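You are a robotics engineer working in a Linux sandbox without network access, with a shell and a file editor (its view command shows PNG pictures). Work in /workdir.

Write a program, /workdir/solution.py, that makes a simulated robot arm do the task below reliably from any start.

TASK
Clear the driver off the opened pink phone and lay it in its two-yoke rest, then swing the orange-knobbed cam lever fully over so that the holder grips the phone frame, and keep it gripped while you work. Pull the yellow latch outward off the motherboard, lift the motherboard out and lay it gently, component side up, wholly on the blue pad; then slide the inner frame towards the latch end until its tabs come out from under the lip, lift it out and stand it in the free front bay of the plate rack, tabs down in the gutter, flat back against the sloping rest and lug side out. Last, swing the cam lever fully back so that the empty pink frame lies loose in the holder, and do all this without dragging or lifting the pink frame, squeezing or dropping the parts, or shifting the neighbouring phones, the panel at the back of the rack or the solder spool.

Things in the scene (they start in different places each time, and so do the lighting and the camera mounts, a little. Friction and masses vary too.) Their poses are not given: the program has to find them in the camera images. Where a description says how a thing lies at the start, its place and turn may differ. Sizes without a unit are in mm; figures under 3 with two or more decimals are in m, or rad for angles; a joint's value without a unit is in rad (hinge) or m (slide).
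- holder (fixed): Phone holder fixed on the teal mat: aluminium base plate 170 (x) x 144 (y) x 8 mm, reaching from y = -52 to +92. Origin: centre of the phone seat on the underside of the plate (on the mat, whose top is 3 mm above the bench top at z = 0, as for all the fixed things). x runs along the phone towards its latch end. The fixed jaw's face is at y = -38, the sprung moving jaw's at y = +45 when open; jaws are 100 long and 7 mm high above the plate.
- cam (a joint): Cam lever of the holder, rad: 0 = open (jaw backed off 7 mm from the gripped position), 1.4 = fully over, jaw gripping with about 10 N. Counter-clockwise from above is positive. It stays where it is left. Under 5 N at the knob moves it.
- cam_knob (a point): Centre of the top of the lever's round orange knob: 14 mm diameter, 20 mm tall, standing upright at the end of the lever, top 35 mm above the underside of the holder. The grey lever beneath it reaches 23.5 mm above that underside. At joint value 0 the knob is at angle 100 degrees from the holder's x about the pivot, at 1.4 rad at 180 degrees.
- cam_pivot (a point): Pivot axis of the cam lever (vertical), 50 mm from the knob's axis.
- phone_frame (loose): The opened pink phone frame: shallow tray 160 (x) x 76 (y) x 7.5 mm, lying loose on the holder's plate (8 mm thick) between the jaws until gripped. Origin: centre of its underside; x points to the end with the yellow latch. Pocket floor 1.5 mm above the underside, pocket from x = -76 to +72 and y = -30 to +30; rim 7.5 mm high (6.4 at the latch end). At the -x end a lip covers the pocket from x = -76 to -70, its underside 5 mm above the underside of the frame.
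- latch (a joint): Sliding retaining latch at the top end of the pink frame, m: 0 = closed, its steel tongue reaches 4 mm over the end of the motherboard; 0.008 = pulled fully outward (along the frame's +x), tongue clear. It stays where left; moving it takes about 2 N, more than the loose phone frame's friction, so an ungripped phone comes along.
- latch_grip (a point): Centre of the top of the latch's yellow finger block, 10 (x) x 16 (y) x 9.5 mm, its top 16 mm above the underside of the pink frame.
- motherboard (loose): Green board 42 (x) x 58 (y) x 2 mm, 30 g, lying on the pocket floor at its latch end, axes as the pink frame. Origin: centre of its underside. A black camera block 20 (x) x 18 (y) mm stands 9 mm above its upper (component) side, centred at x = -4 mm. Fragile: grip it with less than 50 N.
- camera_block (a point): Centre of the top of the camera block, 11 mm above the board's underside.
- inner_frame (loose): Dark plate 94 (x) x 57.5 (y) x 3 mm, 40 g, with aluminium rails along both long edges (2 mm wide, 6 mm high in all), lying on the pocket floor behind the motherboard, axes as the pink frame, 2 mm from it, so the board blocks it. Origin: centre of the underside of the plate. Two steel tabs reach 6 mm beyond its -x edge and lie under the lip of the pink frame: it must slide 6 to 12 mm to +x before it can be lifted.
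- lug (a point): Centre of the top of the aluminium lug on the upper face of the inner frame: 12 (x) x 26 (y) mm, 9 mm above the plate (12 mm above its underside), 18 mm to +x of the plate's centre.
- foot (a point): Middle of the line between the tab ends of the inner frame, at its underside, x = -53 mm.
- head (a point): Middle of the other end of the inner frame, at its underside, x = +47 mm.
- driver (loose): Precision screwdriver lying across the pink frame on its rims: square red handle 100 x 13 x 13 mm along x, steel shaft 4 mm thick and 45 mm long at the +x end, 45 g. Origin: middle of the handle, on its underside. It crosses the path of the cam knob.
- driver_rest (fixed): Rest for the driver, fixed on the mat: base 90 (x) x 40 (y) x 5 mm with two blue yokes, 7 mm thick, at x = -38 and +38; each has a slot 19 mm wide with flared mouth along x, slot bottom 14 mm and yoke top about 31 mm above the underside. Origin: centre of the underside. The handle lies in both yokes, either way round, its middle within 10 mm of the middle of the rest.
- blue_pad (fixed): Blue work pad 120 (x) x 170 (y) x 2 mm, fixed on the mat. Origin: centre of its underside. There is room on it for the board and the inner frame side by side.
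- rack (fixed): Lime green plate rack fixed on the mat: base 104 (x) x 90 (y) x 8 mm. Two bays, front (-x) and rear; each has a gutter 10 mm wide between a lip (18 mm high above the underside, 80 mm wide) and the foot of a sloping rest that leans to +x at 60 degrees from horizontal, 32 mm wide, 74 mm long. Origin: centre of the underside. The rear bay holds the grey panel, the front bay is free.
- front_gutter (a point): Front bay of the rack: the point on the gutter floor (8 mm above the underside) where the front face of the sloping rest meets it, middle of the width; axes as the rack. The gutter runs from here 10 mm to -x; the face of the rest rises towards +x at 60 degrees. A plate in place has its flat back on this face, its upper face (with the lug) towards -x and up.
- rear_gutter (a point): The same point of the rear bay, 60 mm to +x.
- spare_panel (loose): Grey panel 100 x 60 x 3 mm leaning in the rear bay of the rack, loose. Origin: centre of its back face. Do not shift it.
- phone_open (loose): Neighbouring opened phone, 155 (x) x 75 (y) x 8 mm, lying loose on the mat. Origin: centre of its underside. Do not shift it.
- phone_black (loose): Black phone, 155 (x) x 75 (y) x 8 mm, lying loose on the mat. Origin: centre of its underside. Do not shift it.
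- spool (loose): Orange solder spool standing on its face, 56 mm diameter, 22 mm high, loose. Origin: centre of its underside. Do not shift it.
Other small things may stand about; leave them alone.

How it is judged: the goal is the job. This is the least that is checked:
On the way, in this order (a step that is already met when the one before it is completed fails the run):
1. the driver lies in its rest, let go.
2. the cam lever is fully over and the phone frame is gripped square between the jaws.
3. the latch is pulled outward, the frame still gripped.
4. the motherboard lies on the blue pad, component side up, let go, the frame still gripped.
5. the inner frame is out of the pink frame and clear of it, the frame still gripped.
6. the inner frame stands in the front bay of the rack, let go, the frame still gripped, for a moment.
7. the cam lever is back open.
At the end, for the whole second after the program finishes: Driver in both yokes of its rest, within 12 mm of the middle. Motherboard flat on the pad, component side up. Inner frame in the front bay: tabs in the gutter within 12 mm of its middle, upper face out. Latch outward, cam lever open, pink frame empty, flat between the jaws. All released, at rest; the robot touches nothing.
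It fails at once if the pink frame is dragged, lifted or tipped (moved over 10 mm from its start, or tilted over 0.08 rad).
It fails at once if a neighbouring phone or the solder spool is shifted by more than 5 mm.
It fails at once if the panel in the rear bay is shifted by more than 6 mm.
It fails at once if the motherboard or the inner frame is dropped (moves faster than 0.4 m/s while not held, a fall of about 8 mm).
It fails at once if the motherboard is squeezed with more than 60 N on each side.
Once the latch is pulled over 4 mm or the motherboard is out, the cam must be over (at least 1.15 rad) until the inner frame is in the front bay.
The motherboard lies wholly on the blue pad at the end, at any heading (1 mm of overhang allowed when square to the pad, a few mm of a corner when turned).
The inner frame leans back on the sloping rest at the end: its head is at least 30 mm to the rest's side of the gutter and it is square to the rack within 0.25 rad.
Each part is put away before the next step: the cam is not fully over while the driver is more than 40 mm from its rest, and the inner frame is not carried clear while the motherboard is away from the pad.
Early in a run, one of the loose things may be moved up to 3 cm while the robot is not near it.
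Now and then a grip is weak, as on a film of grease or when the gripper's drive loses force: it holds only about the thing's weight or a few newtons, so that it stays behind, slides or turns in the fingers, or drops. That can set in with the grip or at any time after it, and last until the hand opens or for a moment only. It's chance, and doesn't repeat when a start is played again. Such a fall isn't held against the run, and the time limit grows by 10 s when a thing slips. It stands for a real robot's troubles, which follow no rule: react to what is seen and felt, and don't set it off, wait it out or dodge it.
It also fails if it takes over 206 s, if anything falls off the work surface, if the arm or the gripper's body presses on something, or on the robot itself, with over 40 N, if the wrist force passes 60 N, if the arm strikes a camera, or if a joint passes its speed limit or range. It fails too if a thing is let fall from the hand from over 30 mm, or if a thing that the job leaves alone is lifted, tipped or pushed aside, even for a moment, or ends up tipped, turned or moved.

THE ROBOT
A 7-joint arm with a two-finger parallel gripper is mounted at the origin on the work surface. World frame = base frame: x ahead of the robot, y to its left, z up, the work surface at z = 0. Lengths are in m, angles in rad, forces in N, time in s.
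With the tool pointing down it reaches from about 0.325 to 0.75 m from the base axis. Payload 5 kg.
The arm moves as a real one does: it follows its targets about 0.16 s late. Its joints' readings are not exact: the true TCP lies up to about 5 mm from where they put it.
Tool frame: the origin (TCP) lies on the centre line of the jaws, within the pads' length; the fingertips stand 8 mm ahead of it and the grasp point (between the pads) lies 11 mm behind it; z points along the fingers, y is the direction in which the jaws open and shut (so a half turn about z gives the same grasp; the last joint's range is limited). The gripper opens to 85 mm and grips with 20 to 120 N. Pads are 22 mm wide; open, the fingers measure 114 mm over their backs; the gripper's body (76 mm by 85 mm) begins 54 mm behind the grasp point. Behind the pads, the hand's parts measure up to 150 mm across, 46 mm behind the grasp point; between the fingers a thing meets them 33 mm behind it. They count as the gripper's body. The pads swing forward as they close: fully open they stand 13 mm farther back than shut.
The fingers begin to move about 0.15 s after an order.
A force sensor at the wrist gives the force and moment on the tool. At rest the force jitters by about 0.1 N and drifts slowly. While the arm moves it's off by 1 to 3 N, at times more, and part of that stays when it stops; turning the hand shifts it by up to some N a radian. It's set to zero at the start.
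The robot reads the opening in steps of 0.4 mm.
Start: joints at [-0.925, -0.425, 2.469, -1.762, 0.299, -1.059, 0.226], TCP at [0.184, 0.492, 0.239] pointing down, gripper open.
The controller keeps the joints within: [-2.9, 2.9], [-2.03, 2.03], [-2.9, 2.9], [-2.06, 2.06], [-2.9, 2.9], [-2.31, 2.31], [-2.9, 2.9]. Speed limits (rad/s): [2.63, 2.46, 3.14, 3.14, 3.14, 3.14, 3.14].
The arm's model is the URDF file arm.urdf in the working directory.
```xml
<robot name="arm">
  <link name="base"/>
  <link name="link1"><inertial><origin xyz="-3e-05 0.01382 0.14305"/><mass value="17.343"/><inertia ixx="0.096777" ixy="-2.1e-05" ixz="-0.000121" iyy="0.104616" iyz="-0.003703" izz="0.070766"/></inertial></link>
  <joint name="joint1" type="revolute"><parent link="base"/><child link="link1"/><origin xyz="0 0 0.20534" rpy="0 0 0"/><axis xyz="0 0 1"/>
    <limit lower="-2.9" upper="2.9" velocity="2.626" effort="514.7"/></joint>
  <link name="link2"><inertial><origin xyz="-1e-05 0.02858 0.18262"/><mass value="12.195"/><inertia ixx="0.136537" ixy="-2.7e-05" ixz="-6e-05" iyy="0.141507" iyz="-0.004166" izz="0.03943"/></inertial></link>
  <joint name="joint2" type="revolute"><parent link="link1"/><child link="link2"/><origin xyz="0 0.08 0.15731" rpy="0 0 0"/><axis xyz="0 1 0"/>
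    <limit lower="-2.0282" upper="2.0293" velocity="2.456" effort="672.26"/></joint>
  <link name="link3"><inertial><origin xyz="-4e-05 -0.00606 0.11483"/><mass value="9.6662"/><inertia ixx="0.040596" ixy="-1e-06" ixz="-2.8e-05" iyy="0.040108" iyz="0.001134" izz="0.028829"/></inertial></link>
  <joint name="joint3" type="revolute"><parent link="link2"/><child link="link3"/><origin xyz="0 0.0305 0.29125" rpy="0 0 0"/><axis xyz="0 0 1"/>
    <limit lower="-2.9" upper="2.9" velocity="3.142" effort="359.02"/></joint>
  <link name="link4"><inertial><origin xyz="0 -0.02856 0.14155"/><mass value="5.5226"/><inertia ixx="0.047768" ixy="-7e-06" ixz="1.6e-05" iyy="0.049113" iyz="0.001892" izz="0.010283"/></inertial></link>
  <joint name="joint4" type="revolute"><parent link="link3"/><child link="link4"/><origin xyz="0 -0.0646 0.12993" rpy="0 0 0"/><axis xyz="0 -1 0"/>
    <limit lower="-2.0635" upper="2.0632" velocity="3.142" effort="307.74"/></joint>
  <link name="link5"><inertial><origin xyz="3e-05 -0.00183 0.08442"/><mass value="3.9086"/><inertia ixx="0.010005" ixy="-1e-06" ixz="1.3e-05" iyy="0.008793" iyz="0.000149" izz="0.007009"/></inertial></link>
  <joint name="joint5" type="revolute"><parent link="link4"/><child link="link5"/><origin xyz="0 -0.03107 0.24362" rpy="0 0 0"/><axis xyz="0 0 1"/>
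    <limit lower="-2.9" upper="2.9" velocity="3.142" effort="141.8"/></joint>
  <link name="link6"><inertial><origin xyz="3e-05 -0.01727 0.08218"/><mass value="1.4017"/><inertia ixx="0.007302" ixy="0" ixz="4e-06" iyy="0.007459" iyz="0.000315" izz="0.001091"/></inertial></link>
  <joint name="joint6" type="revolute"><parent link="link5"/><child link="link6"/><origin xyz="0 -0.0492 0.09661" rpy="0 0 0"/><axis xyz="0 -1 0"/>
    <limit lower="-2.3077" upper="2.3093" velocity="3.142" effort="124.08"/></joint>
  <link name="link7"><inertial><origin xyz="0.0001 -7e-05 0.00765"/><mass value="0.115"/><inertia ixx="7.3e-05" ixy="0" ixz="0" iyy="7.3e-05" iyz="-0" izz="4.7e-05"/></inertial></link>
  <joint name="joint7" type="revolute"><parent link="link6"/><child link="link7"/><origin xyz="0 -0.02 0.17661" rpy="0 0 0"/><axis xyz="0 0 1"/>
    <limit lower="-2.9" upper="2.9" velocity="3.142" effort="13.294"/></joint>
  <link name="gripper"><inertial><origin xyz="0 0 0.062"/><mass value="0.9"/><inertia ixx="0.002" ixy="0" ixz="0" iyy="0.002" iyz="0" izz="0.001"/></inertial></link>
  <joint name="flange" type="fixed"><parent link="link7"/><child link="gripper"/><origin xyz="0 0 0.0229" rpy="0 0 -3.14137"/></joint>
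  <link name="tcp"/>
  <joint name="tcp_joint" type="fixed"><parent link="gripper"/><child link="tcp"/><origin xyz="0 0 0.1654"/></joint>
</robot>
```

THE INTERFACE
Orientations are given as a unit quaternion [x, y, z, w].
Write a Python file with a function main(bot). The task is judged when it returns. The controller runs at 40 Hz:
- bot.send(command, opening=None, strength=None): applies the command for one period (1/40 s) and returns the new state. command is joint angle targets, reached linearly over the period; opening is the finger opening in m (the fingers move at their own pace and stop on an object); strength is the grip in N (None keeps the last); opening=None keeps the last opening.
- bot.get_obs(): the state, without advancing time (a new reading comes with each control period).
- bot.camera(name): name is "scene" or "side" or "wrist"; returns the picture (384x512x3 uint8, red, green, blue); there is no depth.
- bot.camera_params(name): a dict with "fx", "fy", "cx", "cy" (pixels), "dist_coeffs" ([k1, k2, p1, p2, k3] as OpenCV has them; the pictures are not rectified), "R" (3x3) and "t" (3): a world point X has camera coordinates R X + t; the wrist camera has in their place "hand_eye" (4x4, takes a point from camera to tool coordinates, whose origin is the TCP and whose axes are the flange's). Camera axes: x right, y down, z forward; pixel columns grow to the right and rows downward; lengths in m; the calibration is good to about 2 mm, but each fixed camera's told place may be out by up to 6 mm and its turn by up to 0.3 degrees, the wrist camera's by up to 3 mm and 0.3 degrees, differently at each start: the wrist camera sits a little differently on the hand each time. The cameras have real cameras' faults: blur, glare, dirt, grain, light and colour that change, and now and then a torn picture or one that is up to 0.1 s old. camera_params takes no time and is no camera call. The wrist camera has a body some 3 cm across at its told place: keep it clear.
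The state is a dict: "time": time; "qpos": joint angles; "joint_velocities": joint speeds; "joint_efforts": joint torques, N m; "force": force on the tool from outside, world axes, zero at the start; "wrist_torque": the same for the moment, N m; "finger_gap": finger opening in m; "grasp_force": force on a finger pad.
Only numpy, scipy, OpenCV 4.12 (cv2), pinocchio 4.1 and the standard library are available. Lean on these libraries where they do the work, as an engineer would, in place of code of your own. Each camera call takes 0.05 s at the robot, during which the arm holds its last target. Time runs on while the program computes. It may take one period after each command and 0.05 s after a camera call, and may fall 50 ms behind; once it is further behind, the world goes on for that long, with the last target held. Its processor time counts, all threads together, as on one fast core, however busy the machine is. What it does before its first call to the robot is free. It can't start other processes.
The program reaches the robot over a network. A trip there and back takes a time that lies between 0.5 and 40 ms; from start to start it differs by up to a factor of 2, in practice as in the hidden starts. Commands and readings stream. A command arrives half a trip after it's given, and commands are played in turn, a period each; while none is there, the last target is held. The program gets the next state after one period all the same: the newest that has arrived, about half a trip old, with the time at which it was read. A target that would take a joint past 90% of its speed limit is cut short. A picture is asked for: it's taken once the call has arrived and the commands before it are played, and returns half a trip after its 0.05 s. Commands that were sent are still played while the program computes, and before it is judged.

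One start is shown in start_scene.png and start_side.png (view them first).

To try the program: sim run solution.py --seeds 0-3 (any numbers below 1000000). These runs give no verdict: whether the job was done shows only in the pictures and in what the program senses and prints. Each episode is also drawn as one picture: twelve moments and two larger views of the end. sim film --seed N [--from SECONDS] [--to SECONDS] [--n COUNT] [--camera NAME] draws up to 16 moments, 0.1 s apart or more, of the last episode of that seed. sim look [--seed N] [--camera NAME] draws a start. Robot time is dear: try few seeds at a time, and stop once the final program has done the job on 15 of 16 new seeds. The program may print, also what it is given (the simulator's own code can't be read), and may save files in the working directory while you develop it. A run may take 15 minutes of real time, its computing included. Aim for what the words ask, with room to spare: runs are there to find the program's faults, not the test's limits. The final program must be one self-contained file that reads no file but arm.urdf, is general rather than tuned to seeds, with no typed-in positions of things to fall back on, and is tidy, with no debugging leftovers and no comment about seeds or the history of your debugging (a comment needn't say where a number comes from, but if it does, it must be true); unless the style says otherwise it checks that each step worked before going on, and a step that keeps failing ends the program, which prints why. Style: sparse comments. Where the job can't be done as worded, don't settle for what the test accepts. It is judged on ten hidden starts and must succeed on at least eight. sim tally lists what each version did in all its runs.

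```bash
cd /workdir; ls -la; sim --help; sim run --help; sim film --help; sim look --help; nproc
```

View /workdir/start_scene.png

View /workdir/start_side.png

```text
total 632
drwxr-xr-x  3 agent agent   4096 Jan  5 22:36 .
drwxr-xr-x 23 root  root    4096 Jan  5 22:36 ..
-rw-r--r--  1 agent agent   3500 Jan  1  1970 arm.urdf
drwxr-xr-x  2 agent agent   4096 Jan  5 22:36 pics
-rw-r--r--  1 agent agent 353367 Jan  1  1970 start_scene.png
-rw-r--r--  1 agent agent 271185 Jan  1  1970 start_side.png
usage: sim [-h] {run,look,film,tally} ...

positional arguments:
  {run,look,film,tally}

options:
  -h, --help            show this help message and exit
usage: sim run [-h] [--seeds SEEDS] [--film] program

positional arguments:
  program

options:
  -h, --help     show this help message and exit
  --seeds SEEDS
  --film
usage: sim film [-h] [--seed SEED] [--from START] [--to STOP] [--n N]
                [--camera CAMERA]

options:
  -h, --help       show this help message and exit
  --seed SEED
  --from START
  --to STOP
  --n N
  --camera CAMERA
usage: sim look [-h] [--seed SEED] [--camera CAMERA]

options:
  -h, --help       show this help message and exit
  --seed SEED
  --camera CAMERA
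4
```

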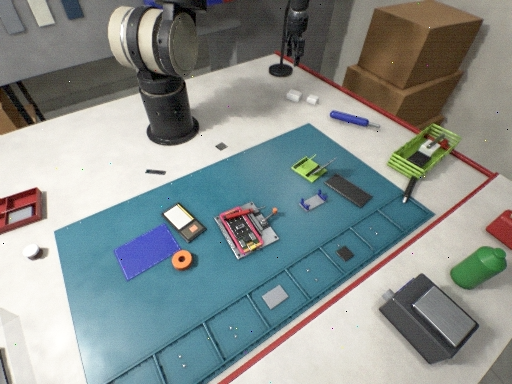

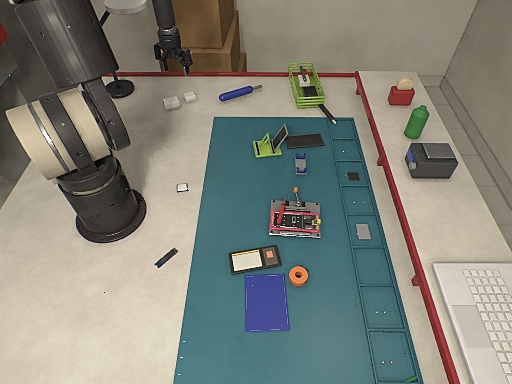

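```bash
cd /workdir; ls pics; mkdir -p dev; cat > dev/p0.py <<'E'
import numpy as np, cv2
def main(bot):
    print(bot.get_obs())
    for n in ["scene","side","wrist"]:
        print(n, bot.camera_params(n))
        cv2.imwrite(f"/workdir/dev/s_{n}.png", bot.camera(n)[:,:,::-1])
E
sim run dev/p0.py --seeds 0; for s in 1 2 3 4; do sim look --seed $s; done; sim look --seed 1 --camera wrist; ls pics dev; python3 -c "import cv2,scipy,pinocchio,matplotlib;print(cv2.__version__)"
```

```text
seed 0: ran (1.48 s)
  peaks (forces smoothed over 0.04 s; joint_speed as a share of its limit): {'wrist_N': 0.03, 'joint_speed': 0.0}
  printed:
    {'time': 0.0, 'qpos': array([-0.92539456, -0.42532546,  2.46954778, -1.76270633,  0.29894799,
           -1.05869758,  0.22580235]), 'joint_velocities': array([-3.74143991e-03, -1.54882801e-03, -3.10312535e-03,  4.14471670e-05,
            1.56251959e-03,  5.54595795e-03,  6.98580597e-04]), 'joint_efforts': array([-4.21748791e-02,  5.47998364e+01, -1.42852237e+01,  2.34885860e+01,
           -1.45775891e+00,  2.95107190e-03,  1.19484827e-02]), 'force': array([0., 0., 0.]), 'wrist_torque': array([-0.00373422, -0.00241543, -0.00561686]), 'grasp_force': 0.0, 'finger_gap': 0.08557000000000001}
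    scene {'fx': 260.904, 'fy': 259.83200000000005, 'cx': 240.532, 'cy': 197.212, 'dist_coeffs': array([ 0.023, -0.038,  0.   ,  0.   ,  0.   ]), 'R': array([[ 0.52871788,  0.84879202,  0.00308392],
           [ 0.64852096, -0.40161839, -0.6466245 ],
           [-0.54761115,  0.34388192, -0.76280224]]), 't': array([-0.30667423, -0.29374264,  1.17875561])}
    side {'fx': 345.12, 'fy': 344.74666666666667, 'cx': 263.21733333333333, 'cy': 191.98, 'dist_coeffs': array([-5.457e-02,  6.415e-02,  2.800e-04, -1.000e-05, -2.073e-02]), 'R': array([[ 0.99940662, -0.0340843 ,  0.00496615],
           [-0.02277841, -0.76216587, -0.64698094],
           [ 0.02583692,  0.64648392, -0.76249   ]]), 't': array([-0.54280261,  0.06757006,  1.15870675])}
    wrist {'fx': 347.0, 'fy': 346.504, 'cx': 255.55599999999998, 'cy': 187.796, 'dist_coeffs': array([-5.494e-02,  6.203e-02,  2.200e-04, -4.000e-05, -2.105e-02]), 'hand_eye': array([[ 9.25870253e-04, -9.54648322e-01, -2.97734317e-01,
             7.55551487e-02],
           [ 9.99999476e-01,  1.01410581e-03, -1.41887043e-04,
             7.65332523e-03],
           [ 4.37386329e-04, -2.97734030e-01,  9.54648761e-01,
            -1.34933614e-01],
           [ 0.00000000e+00,  0.00000000e+00,  0.00000000e+00,
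             1.00000000e+00]])}
1 run
picture: /workdir/pics/look_1.png
picture: /workdir/pics/look_2.png
picture: /workdir/pics/look_3.png
picture: /workdir/pics/look_4.png
picture: /workdir/pics/look_5.png
dev:
p0.py
s_scene.png
s_side.png
s_wrist.png

pics:
look_1.png
look_2.png
look_3.png
look_4.png
look_5.png
Traceback (most recent call last):
  File "<string>", line 1, in <module>
    import cv2,scipy,pinocchio,matplotlib;print(cv2.__version__)
    ^^^^^^^^^^^^^^^^^^^^^^^^^^^^^^^^^^^^^
ModuleNotFoundError: No module named 'matplotlib'
```

```bash
cd /workdir; python3 -c "
import cv2,numpy as np
a=[cv2.imread(f'pics/look_{i}.png') for i in range(1,6)]
print([x.shape for x in a])
cv2.imwrite('dev/m.png',np.vstack([np.hstack(a[:2]),np.hstack(a[2:4])]))"
```

View /workdir/dev/m.png

View /workdir/pics/look_5.png

```text
[(384, 512, 3), (384, 512, 3), (384, 512, 3), (384, 512, 3), (384, 512, 3)]
```

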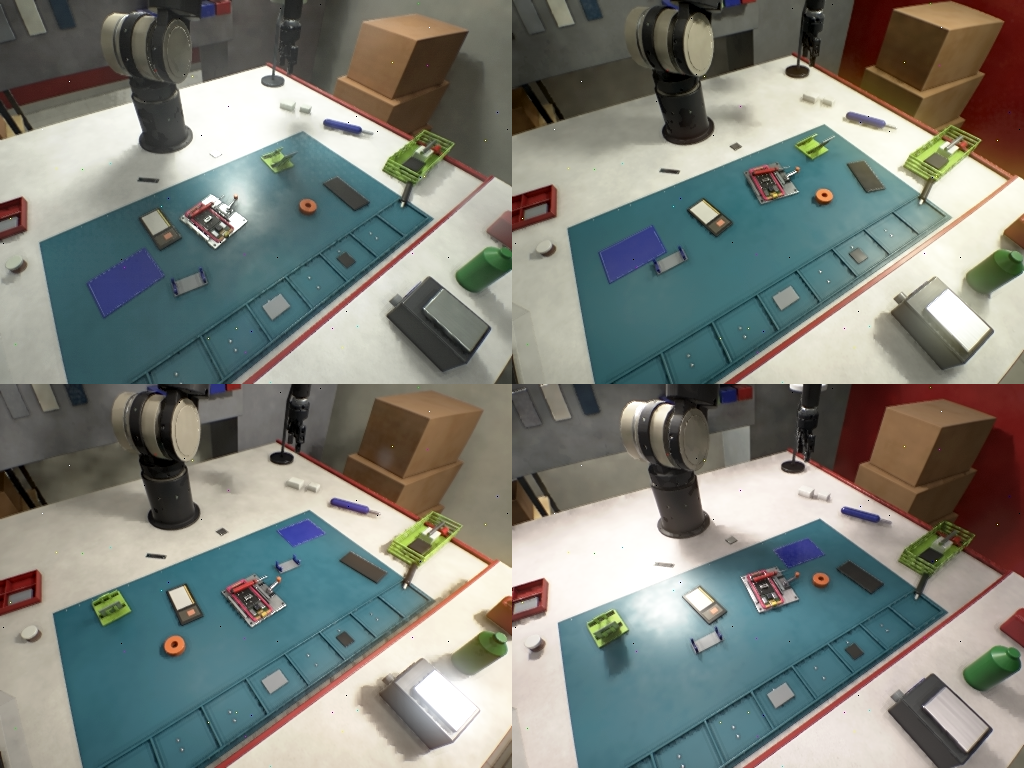

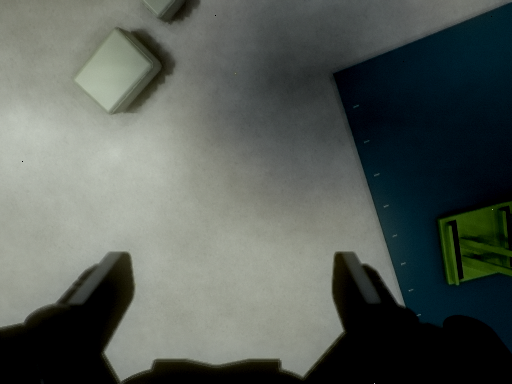

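```bash
cd /workdir; for s in $(seq 5 20); do sim look --seed $s --camera side; done >/dev/null; python3 -c "
import cv2,numpy as np
a=[cv2.resize(cv2.imread(f'pics/look_{i}.png')[90:384,150:430],None,fx=1.4,fy=1.4) for i in range(6,22)]
cv2.imwrite('dev/m.png',np.vstack([np.hstack(a[i:i+4]) for i in range(0,16,4)]))"; sim tally
```

View /workdir/dev/m.png

```text
version 1, dev/p0.py: 1 runs, on seeds 0; peak wrist force 0 N, highest fall 0 mm, largest shift of a thing to be left alone 0 mm
The program as it stands hasn't run.
```

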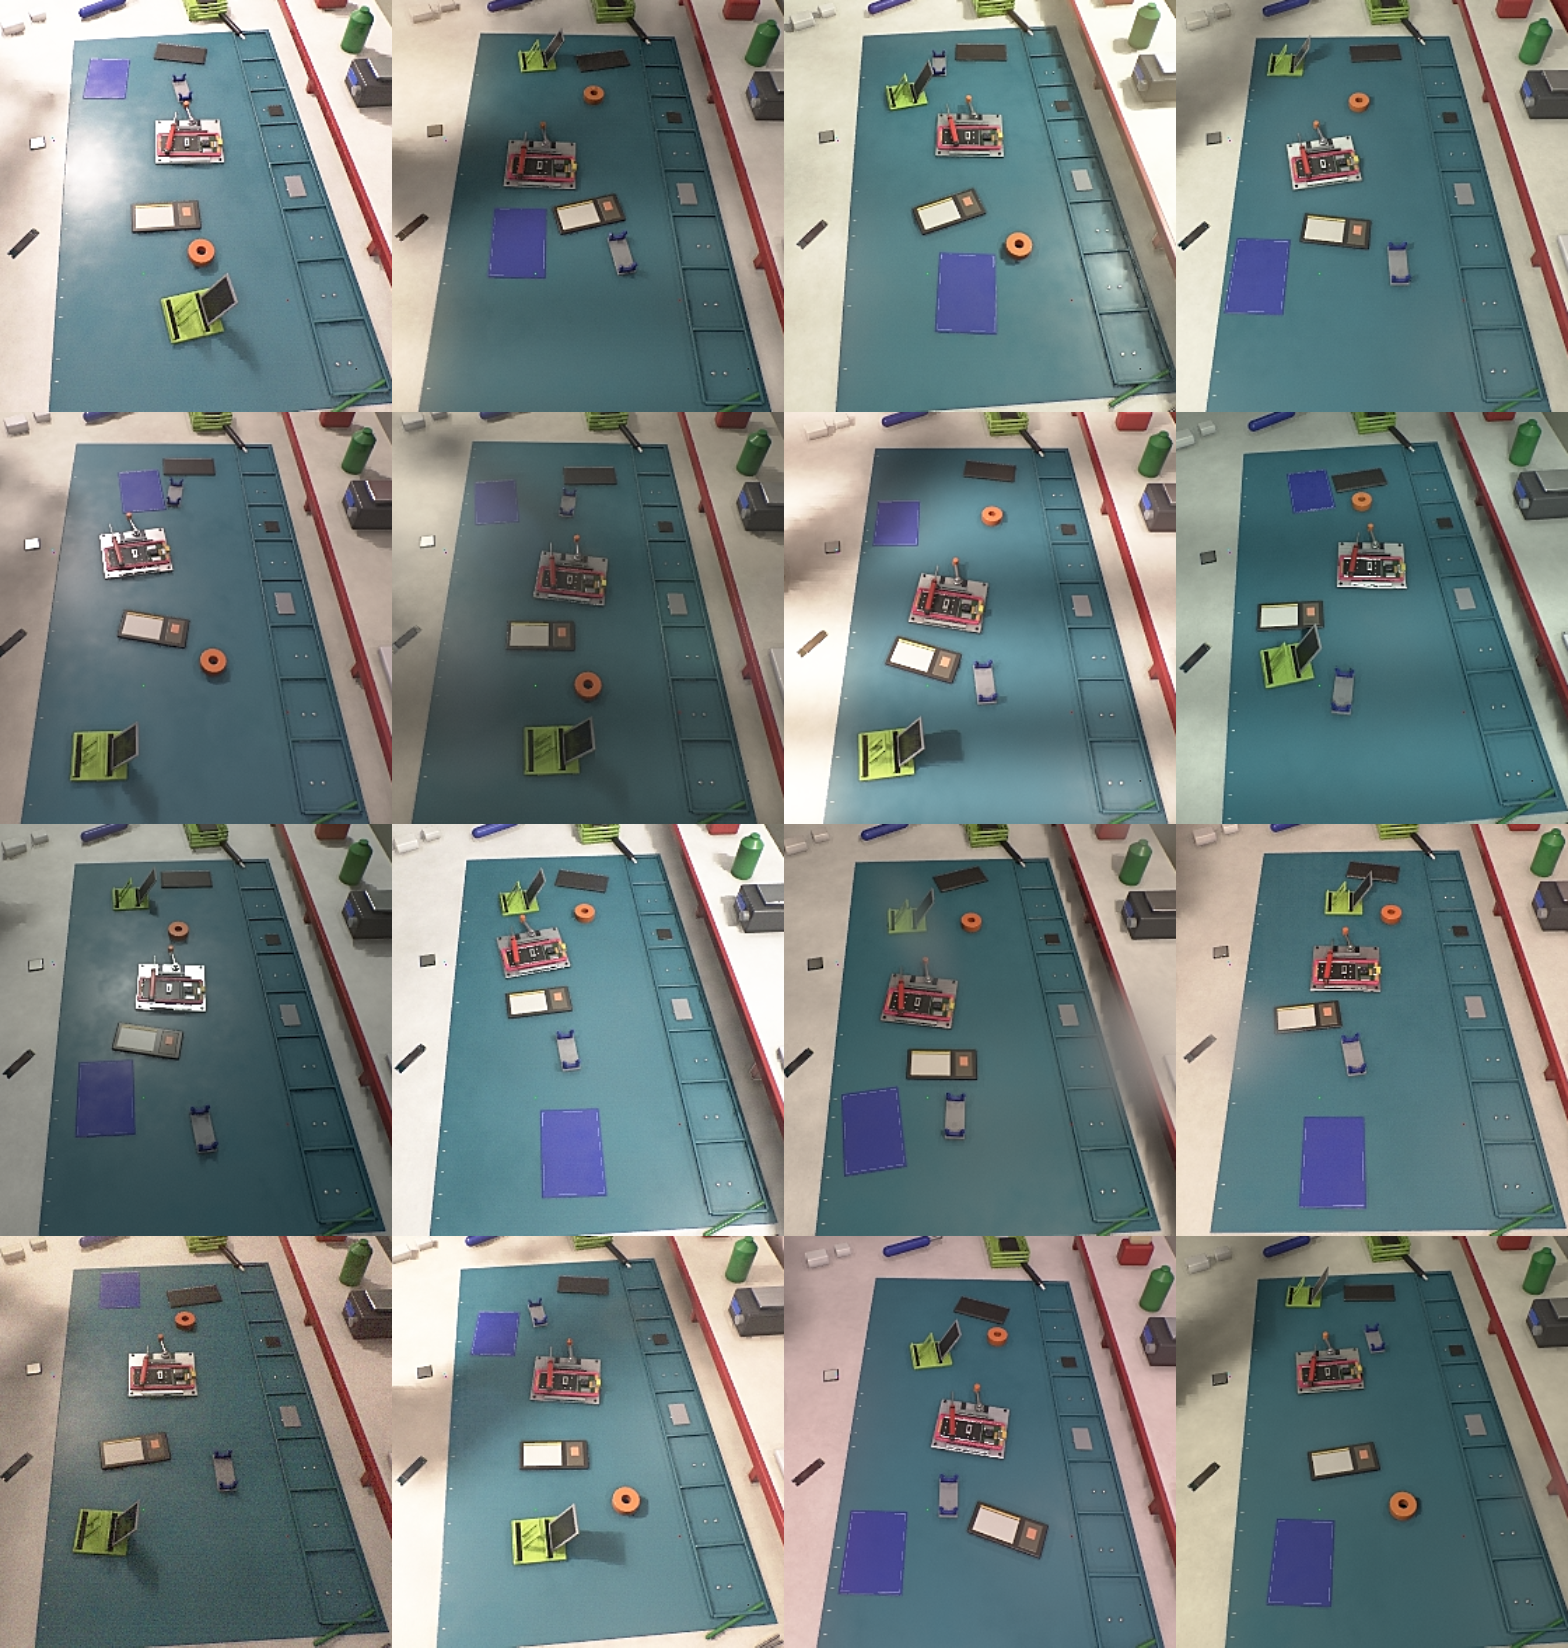

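```bash
cd /workdir; cat > dev/k.py <<'E'
import numpy as np, pinocchio as pin
np.set_printoptions(precision=3,suppress=True,linewidth=150)
m=pin.buildModelFromUrdf('arm.urdf');d=m.createData();F=m.getFrameId('tcp')
LIM=np.array([2.9,2.03,2.9,2.06,2.9,2.31,2.9])
def fk(q):
    pin.framesForwardKinematics(m,d,q);return d.oMf[F].homogeneous.copy()
def ik(T,q,n=300):
    q=q.copy()
    for i in range(n):
        C=fk(q);e=np.r_[T[:3,3]-C[:3,3],pin.log3(T[:3,:3]@C[:3,:3].T)]
        J=pin.computeFrameJacobian(m,d,q,F,pin.LOCAL_WORLD_ALIGNED).copy();J[:,2]=0
        dq=J.T@np.linalg.solve(J@J.T+1e-5*np.eye(6),e)
        q+=dq*min(1,.2/np.abs(dq).max())
    return q,np.linalg.norm(e)
q0=np.array([-0.925,-0.425,2.469,-1.762,0.299,-1.059,0.226])
print(fk(q0))
qn=np.array([0,.2,0,-1.8,0,-1.14,0]);print(fk(qn))
def Ry(a):return pin.exp3(np.array([0,a,0.]))
def Rz(a):return pin.exp3(np.array([0,0,a*1.]))
def P(p,yaw,tilt=0,flip=0):
    T=np.eye(4);T[:3,3]=p;T[:3,:3]=Rz(yaw)@Ry(-tilt)@Rz(flip)@np.diag([1,-1,-1]);return T
for p in [(.36,0,.02),(.36,0,.15),(.4,0,.15),(.45,0,.25),(.7,0,.02),(.6,.4,.1)]:
    print(p,ik(P(p,0),qn))
for tilt in [60,45,30]:
  for p in [(.36,.22,.076),(.36,-.22,.076),(.36,.42,.076),(.36,-.42,.076),(.5,-.42,.076),(.36,.22,.15)]:
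    for yaw in [-.25,.25]:
      print(tilt,p,yaw,ik(P(p,yaw,np.radians(tilt)),qn+np.r_[np.arctan2(p[1],p[0]),0,0,0,0,0,0]))
qe=np.array([0,.2,0,-1.8,0,-1.14,0])
for s in np.linspace(0,1,9): T=fk(q0+(qe-q0)*s);print(T[:3,3],T[:3,2])
E
python3 dev/k.py
```

```text
[[ 0.35   0.937  0.     0.184]
 [ 0.937 -0.35  -0.     0.492]
 [-0.     0.    -1.     0.239]
 [ 0.     0.     0.     1.   ]]
[[ 1.    -0.     0.002  0.394]
 [-0.    -1.     0.    -0.054]
 [ 0.002 -0.    -1.     0.269]
 [ 0.     0.     0.     1.   ]]
(0.36, 0, 0.02) (array([ 0.152,  0.617,  0.   , -2.189, -0.   , -0.336,  0.151]), np.float64(1.6014701303896751e-16))
(0.36, 0, 0.15) (array([ 0.152,  0.301,  0.   , -2.094,  0.   , -0.746,  0.151]), np.float64(1.7876867282665176e-17))
(0.4, 0, 0.15) (array([ 0.136,  0.376,  0.   , -1.976, -0.   , -0.79 ,  0.136]), np.float64(1.3728330115179649e-16))
(0.45, 0, 0.25) (array([ 0.121,  0.336,  0.   , -1.676, -0.   , -1.13 ,  0.121]), np.float64(8.412805616821687e-17))
(0.7, 0, 0.02) (array([ 0.078,  1.173,  0.   , -0.825,  0.   , -1.143,  0.078]), np.float64(1.3638225035335688e-16))
(0.6, 0.4, 0.1) (array([ 0.663,  1.156,  0.   , -0.613, -0.   , -1.372,  0.663]), np.float64(9.973829491729419e-17))
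60 (0.36, 0.22, 0.076) -0.25 (array([ 1.297,  0.965,  0.   , -2.502, -1.775, -1.085,  3.511]), np.float64(4.014111756170047e-16))
60 (0.36, 0.22, 0.076) 0.25 (array([ 0.663,  1.361,  0.   , -2.833, -2.744, -2.028,  3.541]), np.float64(2.8403739175150703e-16))
60 (0.36, -0.22, 0.076) -0.25 (array([-1.546,  1.273,  0.   , -2.546,  2.108, -1.326, -3.812]), np.float64(2.611759373931528e-16))
60 (0.36, -0.22, 0.076) 0.25 (array([-1.411,  0.964,  0.   , -2.103,  1.438, -1.056, -3.056]), np.float64(5.429366039862686e-16))
60 (0.36, 0.42, 0.076) -0.25 (array([ 1.47 ,  1.038,  0.   , -1.887, -1.305, -1.092,  2.9  ]), np.float64(2.9581212418430474e-16))
60 (0.36, 0.42, 0.076) 0.25 (array([ 1.251,  0.963,  0.   , -2.352, -2.214, -1.147,  3.302]), np.float64(2.426275511754724e-16))
60 (0.36, -0.42, 0.076) -0.25 (array([-1.498,  0.957,  0.   , -1.987,  1.776, -0.995, -2.917]), np.float64(1.031225550911629e-16))
60 (0.36, -0.42, 0.076) 0.25 (array([-1.439,  1.04 ,  0.   , -1.507,  1.17 , -1.206, -2.504]), np.float64(2.2636862413060056e-16))
60 (0.5, -0.42, 0.076) -0.25 (array([-1.172,  0.968,  0.   , -1.869,  2.038, -0.884, -2.827]), np.float64(1.2597504593099918e-16))
60 (0.5, -0.42, 0.076) 0.25 (array([-1.194,  1.073,  0.   , -1.38 ,  1.306, -1.097, -2.356]), np.float64(1.4966578795418705e-16))
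60 (0.36, 0.22, 0.15) -0.25 (array([ 1.328,  0.722,  0.   , -2.551, -1.639, -1.051,  3.292]), np.float64(4.648623551451308e-16))
60 (0.36, 0.22, 0.15) 0.25 (array([ 0.655,  1.011,  0.   , -2.933, -2.783, -1.797,  3.437]), np.float64(1.9588359304435076e-16))
45 (0.36, 0.22, 0.076) -0.25 (array([ 1.073,  0.719,  0.   , -2.54 , -1.928, -0.821,  3.298]), np.float64(4.976255425887166e-16))
45 (0.36, 0.22, 0.076) 0.25 (array([ 0.509,  0.84 ,  0.   , -2.769, -2.949, -1.242,  3.264]), np.float64(3.0670108726390713e-16))
45 (0.36, -0.22, 0.076) -0.25 (array([-1.272,  0.797,  0.   , -2.544,  2.265, -0.902, -3.359]), np.float64(2.899938199192032e-16))
45 (0.36, -0.22, 0.076) 0.25 (array([-1.212,  0.718,  0.   , -2.147,  1.403, -0.794, -2.751]), np.float64(1.3130220849553098e-16))
45 (0.36, 0.42, 0.076) -0.25 (array([ 1.366,  0.872,  0.   , -1.933, -1.213, -0.854,  2.688]), np.float64(8.335226308009558e-17))
45 (0.36, 0.42, 0.076) 0.25 (array([ 1.12 ,  0.755,  0.   , -2.314, -2.213, -0.74 ,  3.06 ]), np.float64(7.95957874373299e-17))
45 (0.36, -0.42, 0.076) -0.25 (array([-1.312,  0.751,  0.   , -1.942,  1.577, -0.666, -2.482]), np.float64(1.1304252559623921e-16))
45 (0.36, -0.42, 0.076) 0.25 (array([-1.303,  0.874,  0.   , -1.573,  1.011, -0.987, -2.268]), np.float64(2.2285137193831463e-16))
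45 (0.5, -0.42, 0.076) -0.25 (array([-1.004,  0.803,  0.   , -1.749,  1.644, -0.507, -2.241]), np.float64(5.027697355691067e-16))
45 (0.5, -0.42, 0.076) 0.25 (array([-1.059,  0.937,  0.   , -1.395,  1.056, -0.902, -2.04 ]), np.float64(3.109791341821253e-16))
45 (0.36, 0.22, 0.15) -0.25 (array([ 1.14 ,  0.476,  0.   , -2.541, -1.626, -0.771,  2.965]), np.float64(3.19241991478061e-16))
45 (0.36, 0.22, 0.15) 0.25 (array([ 0.515,  0.411,  0.   , -2.769, -2.887, -0.823,  3.155]), np.float64(2.717629587403542e-16))
30 (0.36, 0.22, 0.076) -0.25 (array([ 0.861,  0.544,  0.   , -2.491, -1.848, -0.485,  2.933]), np.float64(2.2846918770126405e-16))
30 (0.36, 0.22, 0.076) 0.25 (array([ 0.43 ,  0.507,  0.   , -2.573, -2.94 , -0.463,  3.117]), np.float64(3.1079734608463003e-16))
30 (0.36, -0.22, 0.076) -0.25 (array([-0.892,  0.488,  0.   , -2.304,  1.833, -0.315, -2.42 ]), np.float64(2.2646131186349254e-16))
30 (0.36, -0.22, 0.076) 0.25 (array([-0.917,  0.547,  0.   , -2.112,  1.112, -0.538, -2.161]), np.float64(1.9184968678553044e-16))
30 (0.36, 0.42, 0.076) -0.25 (array([ 1.249,  0.764,  0.   , -1.892, -0.929, -0.672,  2.296]), np.float64(2.6947157430089705e-16))
30 (0.36, 0.42, 0.076) 0.25 (array([ 1.041,  0.647,  0.   , -2.203, -1.814, -0.375,  2.55 ]), np.float64(2.6627980282622593e-16))
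30 (0.36, -0.42, 0.076) -0.25 (array([-1.057,  0.653,  0.   , -1.838,  0.967, -0.454, -1.652]), np.float64(2.2914287814541546e-16))
30 (0.36, -0.42, 0.076) 0.25 (array([-1.123,  0.766,  0.   , -1.594,  0.737, -0.818, -1.899]), np.float64(1.479547417021278e-16))
30 (0.5, -0.42, 0.076) -0.25 (array([-0.784,  0.759,  0.   , -1.615,  0.716, -0.398, -1.149]), np.float64(2.9916924483093767e-16))
30 (0.5, -0.42, 0.076) 0.25 (array([-0.895,  0.87 ,  0.   , -1.356,  0.682, -0.807, -1.601]), np.float64(3.6904941966870554e-16))
30 (0.36, 0.22, 0.15) -0.25 (array([ 0.988,  0.337,  0.   , -2.439, -1.249, -0.521,  2.395]), np.float64(4.4104882883161037e-16))
30 (0.36, 0.22, 0.15) 0.25 (array([ 0.471,  0.221,  0.   , -2.577, -2.563, -0.201,  2.764]), np.float64(4.2911608503932977e-16))
[0.184 0.492 0.239] [ 0. -0. -1.]
[0.262 0.483 0.302] [ 0.077  0.106 -0.991]
[0.331 0.447 0.351] [ 0.136  0.18  -0.974]
[0.39  0.388 0.378] [ 0.174  0.221 -0.96 ]
[0.434 0.313 0.382] [ 0.19   0.229 -0.955]
[0.459 0.227 0.364] [ 0.181  0.207 -0.961]
[0.461 0.134 0.332] [ 0.146  0.159 -0.976]
[0.439 0.039 0.296] [ 0.085  0.088 -0.992]
[ 0.394 -0.054  0.269] [ 0.002  0.    -1.   ]
```

```bash
cd /workdir; for s in $(seq 21 60); do sim look --seed $s --camera side; done >/dev/null; cat > dev/lay.py <<'E'
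import numpy as np, cv2
np.set_printoptions(precision=3,suppress=True,linewidth=150)
K=np.array([[345.12,0,263.217],[0,344.747,191.98],[0,0,1]]);D=np.array([-5.457e-02,6.415e-02,2.8e-04,-1e-05,-2.073e-02])
R=np.array([[ 0.99940662, -0.0340843 ,  0.00496615],[-0.02277841, -0.76216587, -0.64698094],[ 0.02583692,  0.64648392, -0.76249   ]]);t=np.array([-0.54280261,  0.06757006,  1.15870675])
ref=cv2.undistort(cv2.imread('dev/s_side.png'),K,D)
def bp(u,v,z):
    r=R.T@np.linalg.solve(K,[u,v,1]);c=-R.T@t;return (c+r*(z-c[2])/r[2])[:2]
s=cv2.SIFT_create(contrastThreshold=.015);k0,d0=s.detectAndCompute(ref,None)
out=[]
for i in range(6,62):
    im=cv2.undistort(cv2.imread(f'pics/look_{i}.png'),K,D);k,d=s.detectAndCompute(im,None)
    ms=[a for a,b in cv2.BFMatcher().knnMatch(d,d0,2) if a.distance<.8*b.distance]
    H,inl=cv2.findHomography(np.float32([k[a.queryIdx].pt for a in ms]),np.float32([k0[a.trainIdx].pt for a in ms]),cv2.RANSAC,2.5)
    w=cv2.warpPerspective(im,H,(512,384));h=cv2.cvtColor(cv2.medianBlur(w,3),cv2.COLOR_BGR2HSV);r=[]
    for lo,hi,z in [((30,90,60),(50,255,255),.012),((108,100,50),(130,255,255),.005),((165,90,60),(180,255,255),.018)]:
        m=cv2.inRange(h,lo,hi);m[:115]=0;m[:,345:]=0;m[:,:175]=0;m=cv2.morphologyEx(m,cv2.MORPH_CLOSE,np.ones((7,7)))
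        cs=cv2.findContours(m,0,1)[0]
        if not cs: r+=[np.nan]*2;continue
        c=max(cs,key=cv2.contourArea);r+=list(bp(*cv2.minAreaRect(c)[0],z))
    print(i-1,inl.sum(),np.array(r));out.append(r)
print([bp(*p,0.003) for p in [(214,117),(353,118),(173,383),(420,383),(374,383)]])
E
python3 dev/lay.py
```

```text
5 80 [ 0.57  -0.36   0.424  0.384  0.643  0.038]
6 44 [ 0.483  0.412  0.456 -0.207  0.499 -0.042]
7 20 [ 0.431  0.247  0.547 -0.332  0.59   0.072]
8 41 [ 0.399  0.421  0.368 -0.271  0.516 -0.018]
9 108 [ 0.426 -0.415  0.547  0.373  0.498  0.038]
10 49 [ 0.54  -0.407    nan    nan  0.585 -0.041]
11 31 [ 0.4   -0.419  0.39   0.201  0.521 -0.079]
12 24 [ 0.412 -0.202  0.501  0.349  0.624  0.012]
13 71 [ 0.475  0.361  0.41  -0.269  0.574 -0.029]
14 20 [ 0.46   0.323  0.561 -0.396  0.499  0.114]
15 16 [ 0.438  0.23   0.388 -0.333  0.484 -0.065]
16 35 [ 0.545  0.303  0.509 -0.422  0.545  0.032]
17 90 [ 0.417 -0.338  0.678 -0.247  0.574  0.02 ]
18 39 [ 0.492 -0.354  0.407  0.249  0.586  0.043]
19 41 [ 0.482  0.197  0.383 -0.35   0.58  -0.063]
20 39 [ 0.442  0.44   0.431 -0.376  0.505  0.107]
21 29 [ 0.407  0.242  0.533 -0.408  0.596  0.079]
22 32 [ 0.393 -0.395  0.489  0.348  0.564 -0.006]
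23 13 [ 0.469  0.348  0.39  -0.265  0.481  0.14 ]
24 58 [ 0.526 -0.201  0.654 -0.353  0.66  -0.072]
25 18 [ 0.444 -0.402  0.395  0.357  0.492  0.085]
26 47 [ 0.509  0.436  0.478 -0.249  0.604  0.097]
27 16 [ 0.452 -0.409  0.538  0.284  0.543  0.046]
28 10 [nan nan nan nan nan nan]
29 54 [ 0.475 -0.411  0.422  0.323  0.575 -0.029]
30 39 [ 0.387 -0.239  0.505  0.205  0.622 -0.022]
31 51 [ 0.512 -0.362  0.466  0.301  0.51  -0.01 ]
32 82 [0.381 0.396 0.585 0.361 0.498 0.128]
33 61 [ 0.501  0.431  0.49  -0.281  0.629  0.078]
34 12 [ 0.355 -0.479  0.382  0.357  0.437 -0.029]
35 60 [ 0.46   0.326  0.567 -0.337  0.535  0.111]
36 12 [ 0.346 -0.325  0.361  0.301  0.537  0.114]
37 98 [ 0.421  0.379  0.462 -0.308  0.531  0.084]
38 12 [ 0.463 -0.387  0.431  0.338  0.605 -0.046]
39 21 [ 0.387 -0.361  0.419  0.429  0.505 -0.053]
40 121 [ 0.546 -0.418  0.5    0.372  0.55   0.09 ]
41 23 [ 0.568 -0.268  0.375  0.404  0.525 -0.002]
42 10 [ 0.476 -0.291  0.498  0.195  0.591 -0.076]
43 73 [ 0.421 -0.388  0.389  0.295  0.633  0.014]
44 52 [ 0.392 -0.247  0.395  0.255  0.521  0.015]
45 50 [ 0.537  0.282  0.425 -0.32   0.531  0.01 ]
46 37 [ 0.365 -0.368  0.409  0.227  0.58   0.009]
47 30 [ 0.489 -0.429  0.459  0.344  0.508  0.142]
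48 49 [ 0.501 -0.42   0.468  0.286  0.493 -0.033]
49 31 [ 0.383  0.394  0.392 -0.306  0.622  0.045]
50 32 [ 0.445  0.325  0.424 -0.233  0.496  0.111]
51 94 [ 0.497 -0.189  0.478  0.291  0.537  0.046]
52 39 [ 0.413  0.417  0.38  -0.402  0.57   0.062]
53 30 [ 0.435 -0.416  0.497  0.294  0.439 -0.031]
54 45 [ 0.585 -0.243  0.549  0.227  0.589 -0.085]
55 63 [ 0.443 -0.356  0.577  0.323  0.599 -0.096]
56 94 [ 0.408  0.249  0.386 -0.263  0.607  0.035]
57 91 [ 0.44  -0.391  0.516  0.229  0.501 -0.091]
58 59 [ 0.413  0.379  0.58  -0.186  0.602 -0.093]
59 17 [ 0.579 -0.249  0.401  0.412  0.592  0.06 ]
60 48 [ 0.514  0.216  0.399 -0.4    0.575 -0.054]
[array([0.348, 0.501]), array([0.947, 0.477]), array([ 0.309, -0.524]), array([ 0.901, -0.543]), array([ 0.791, -0.54 ])]
```

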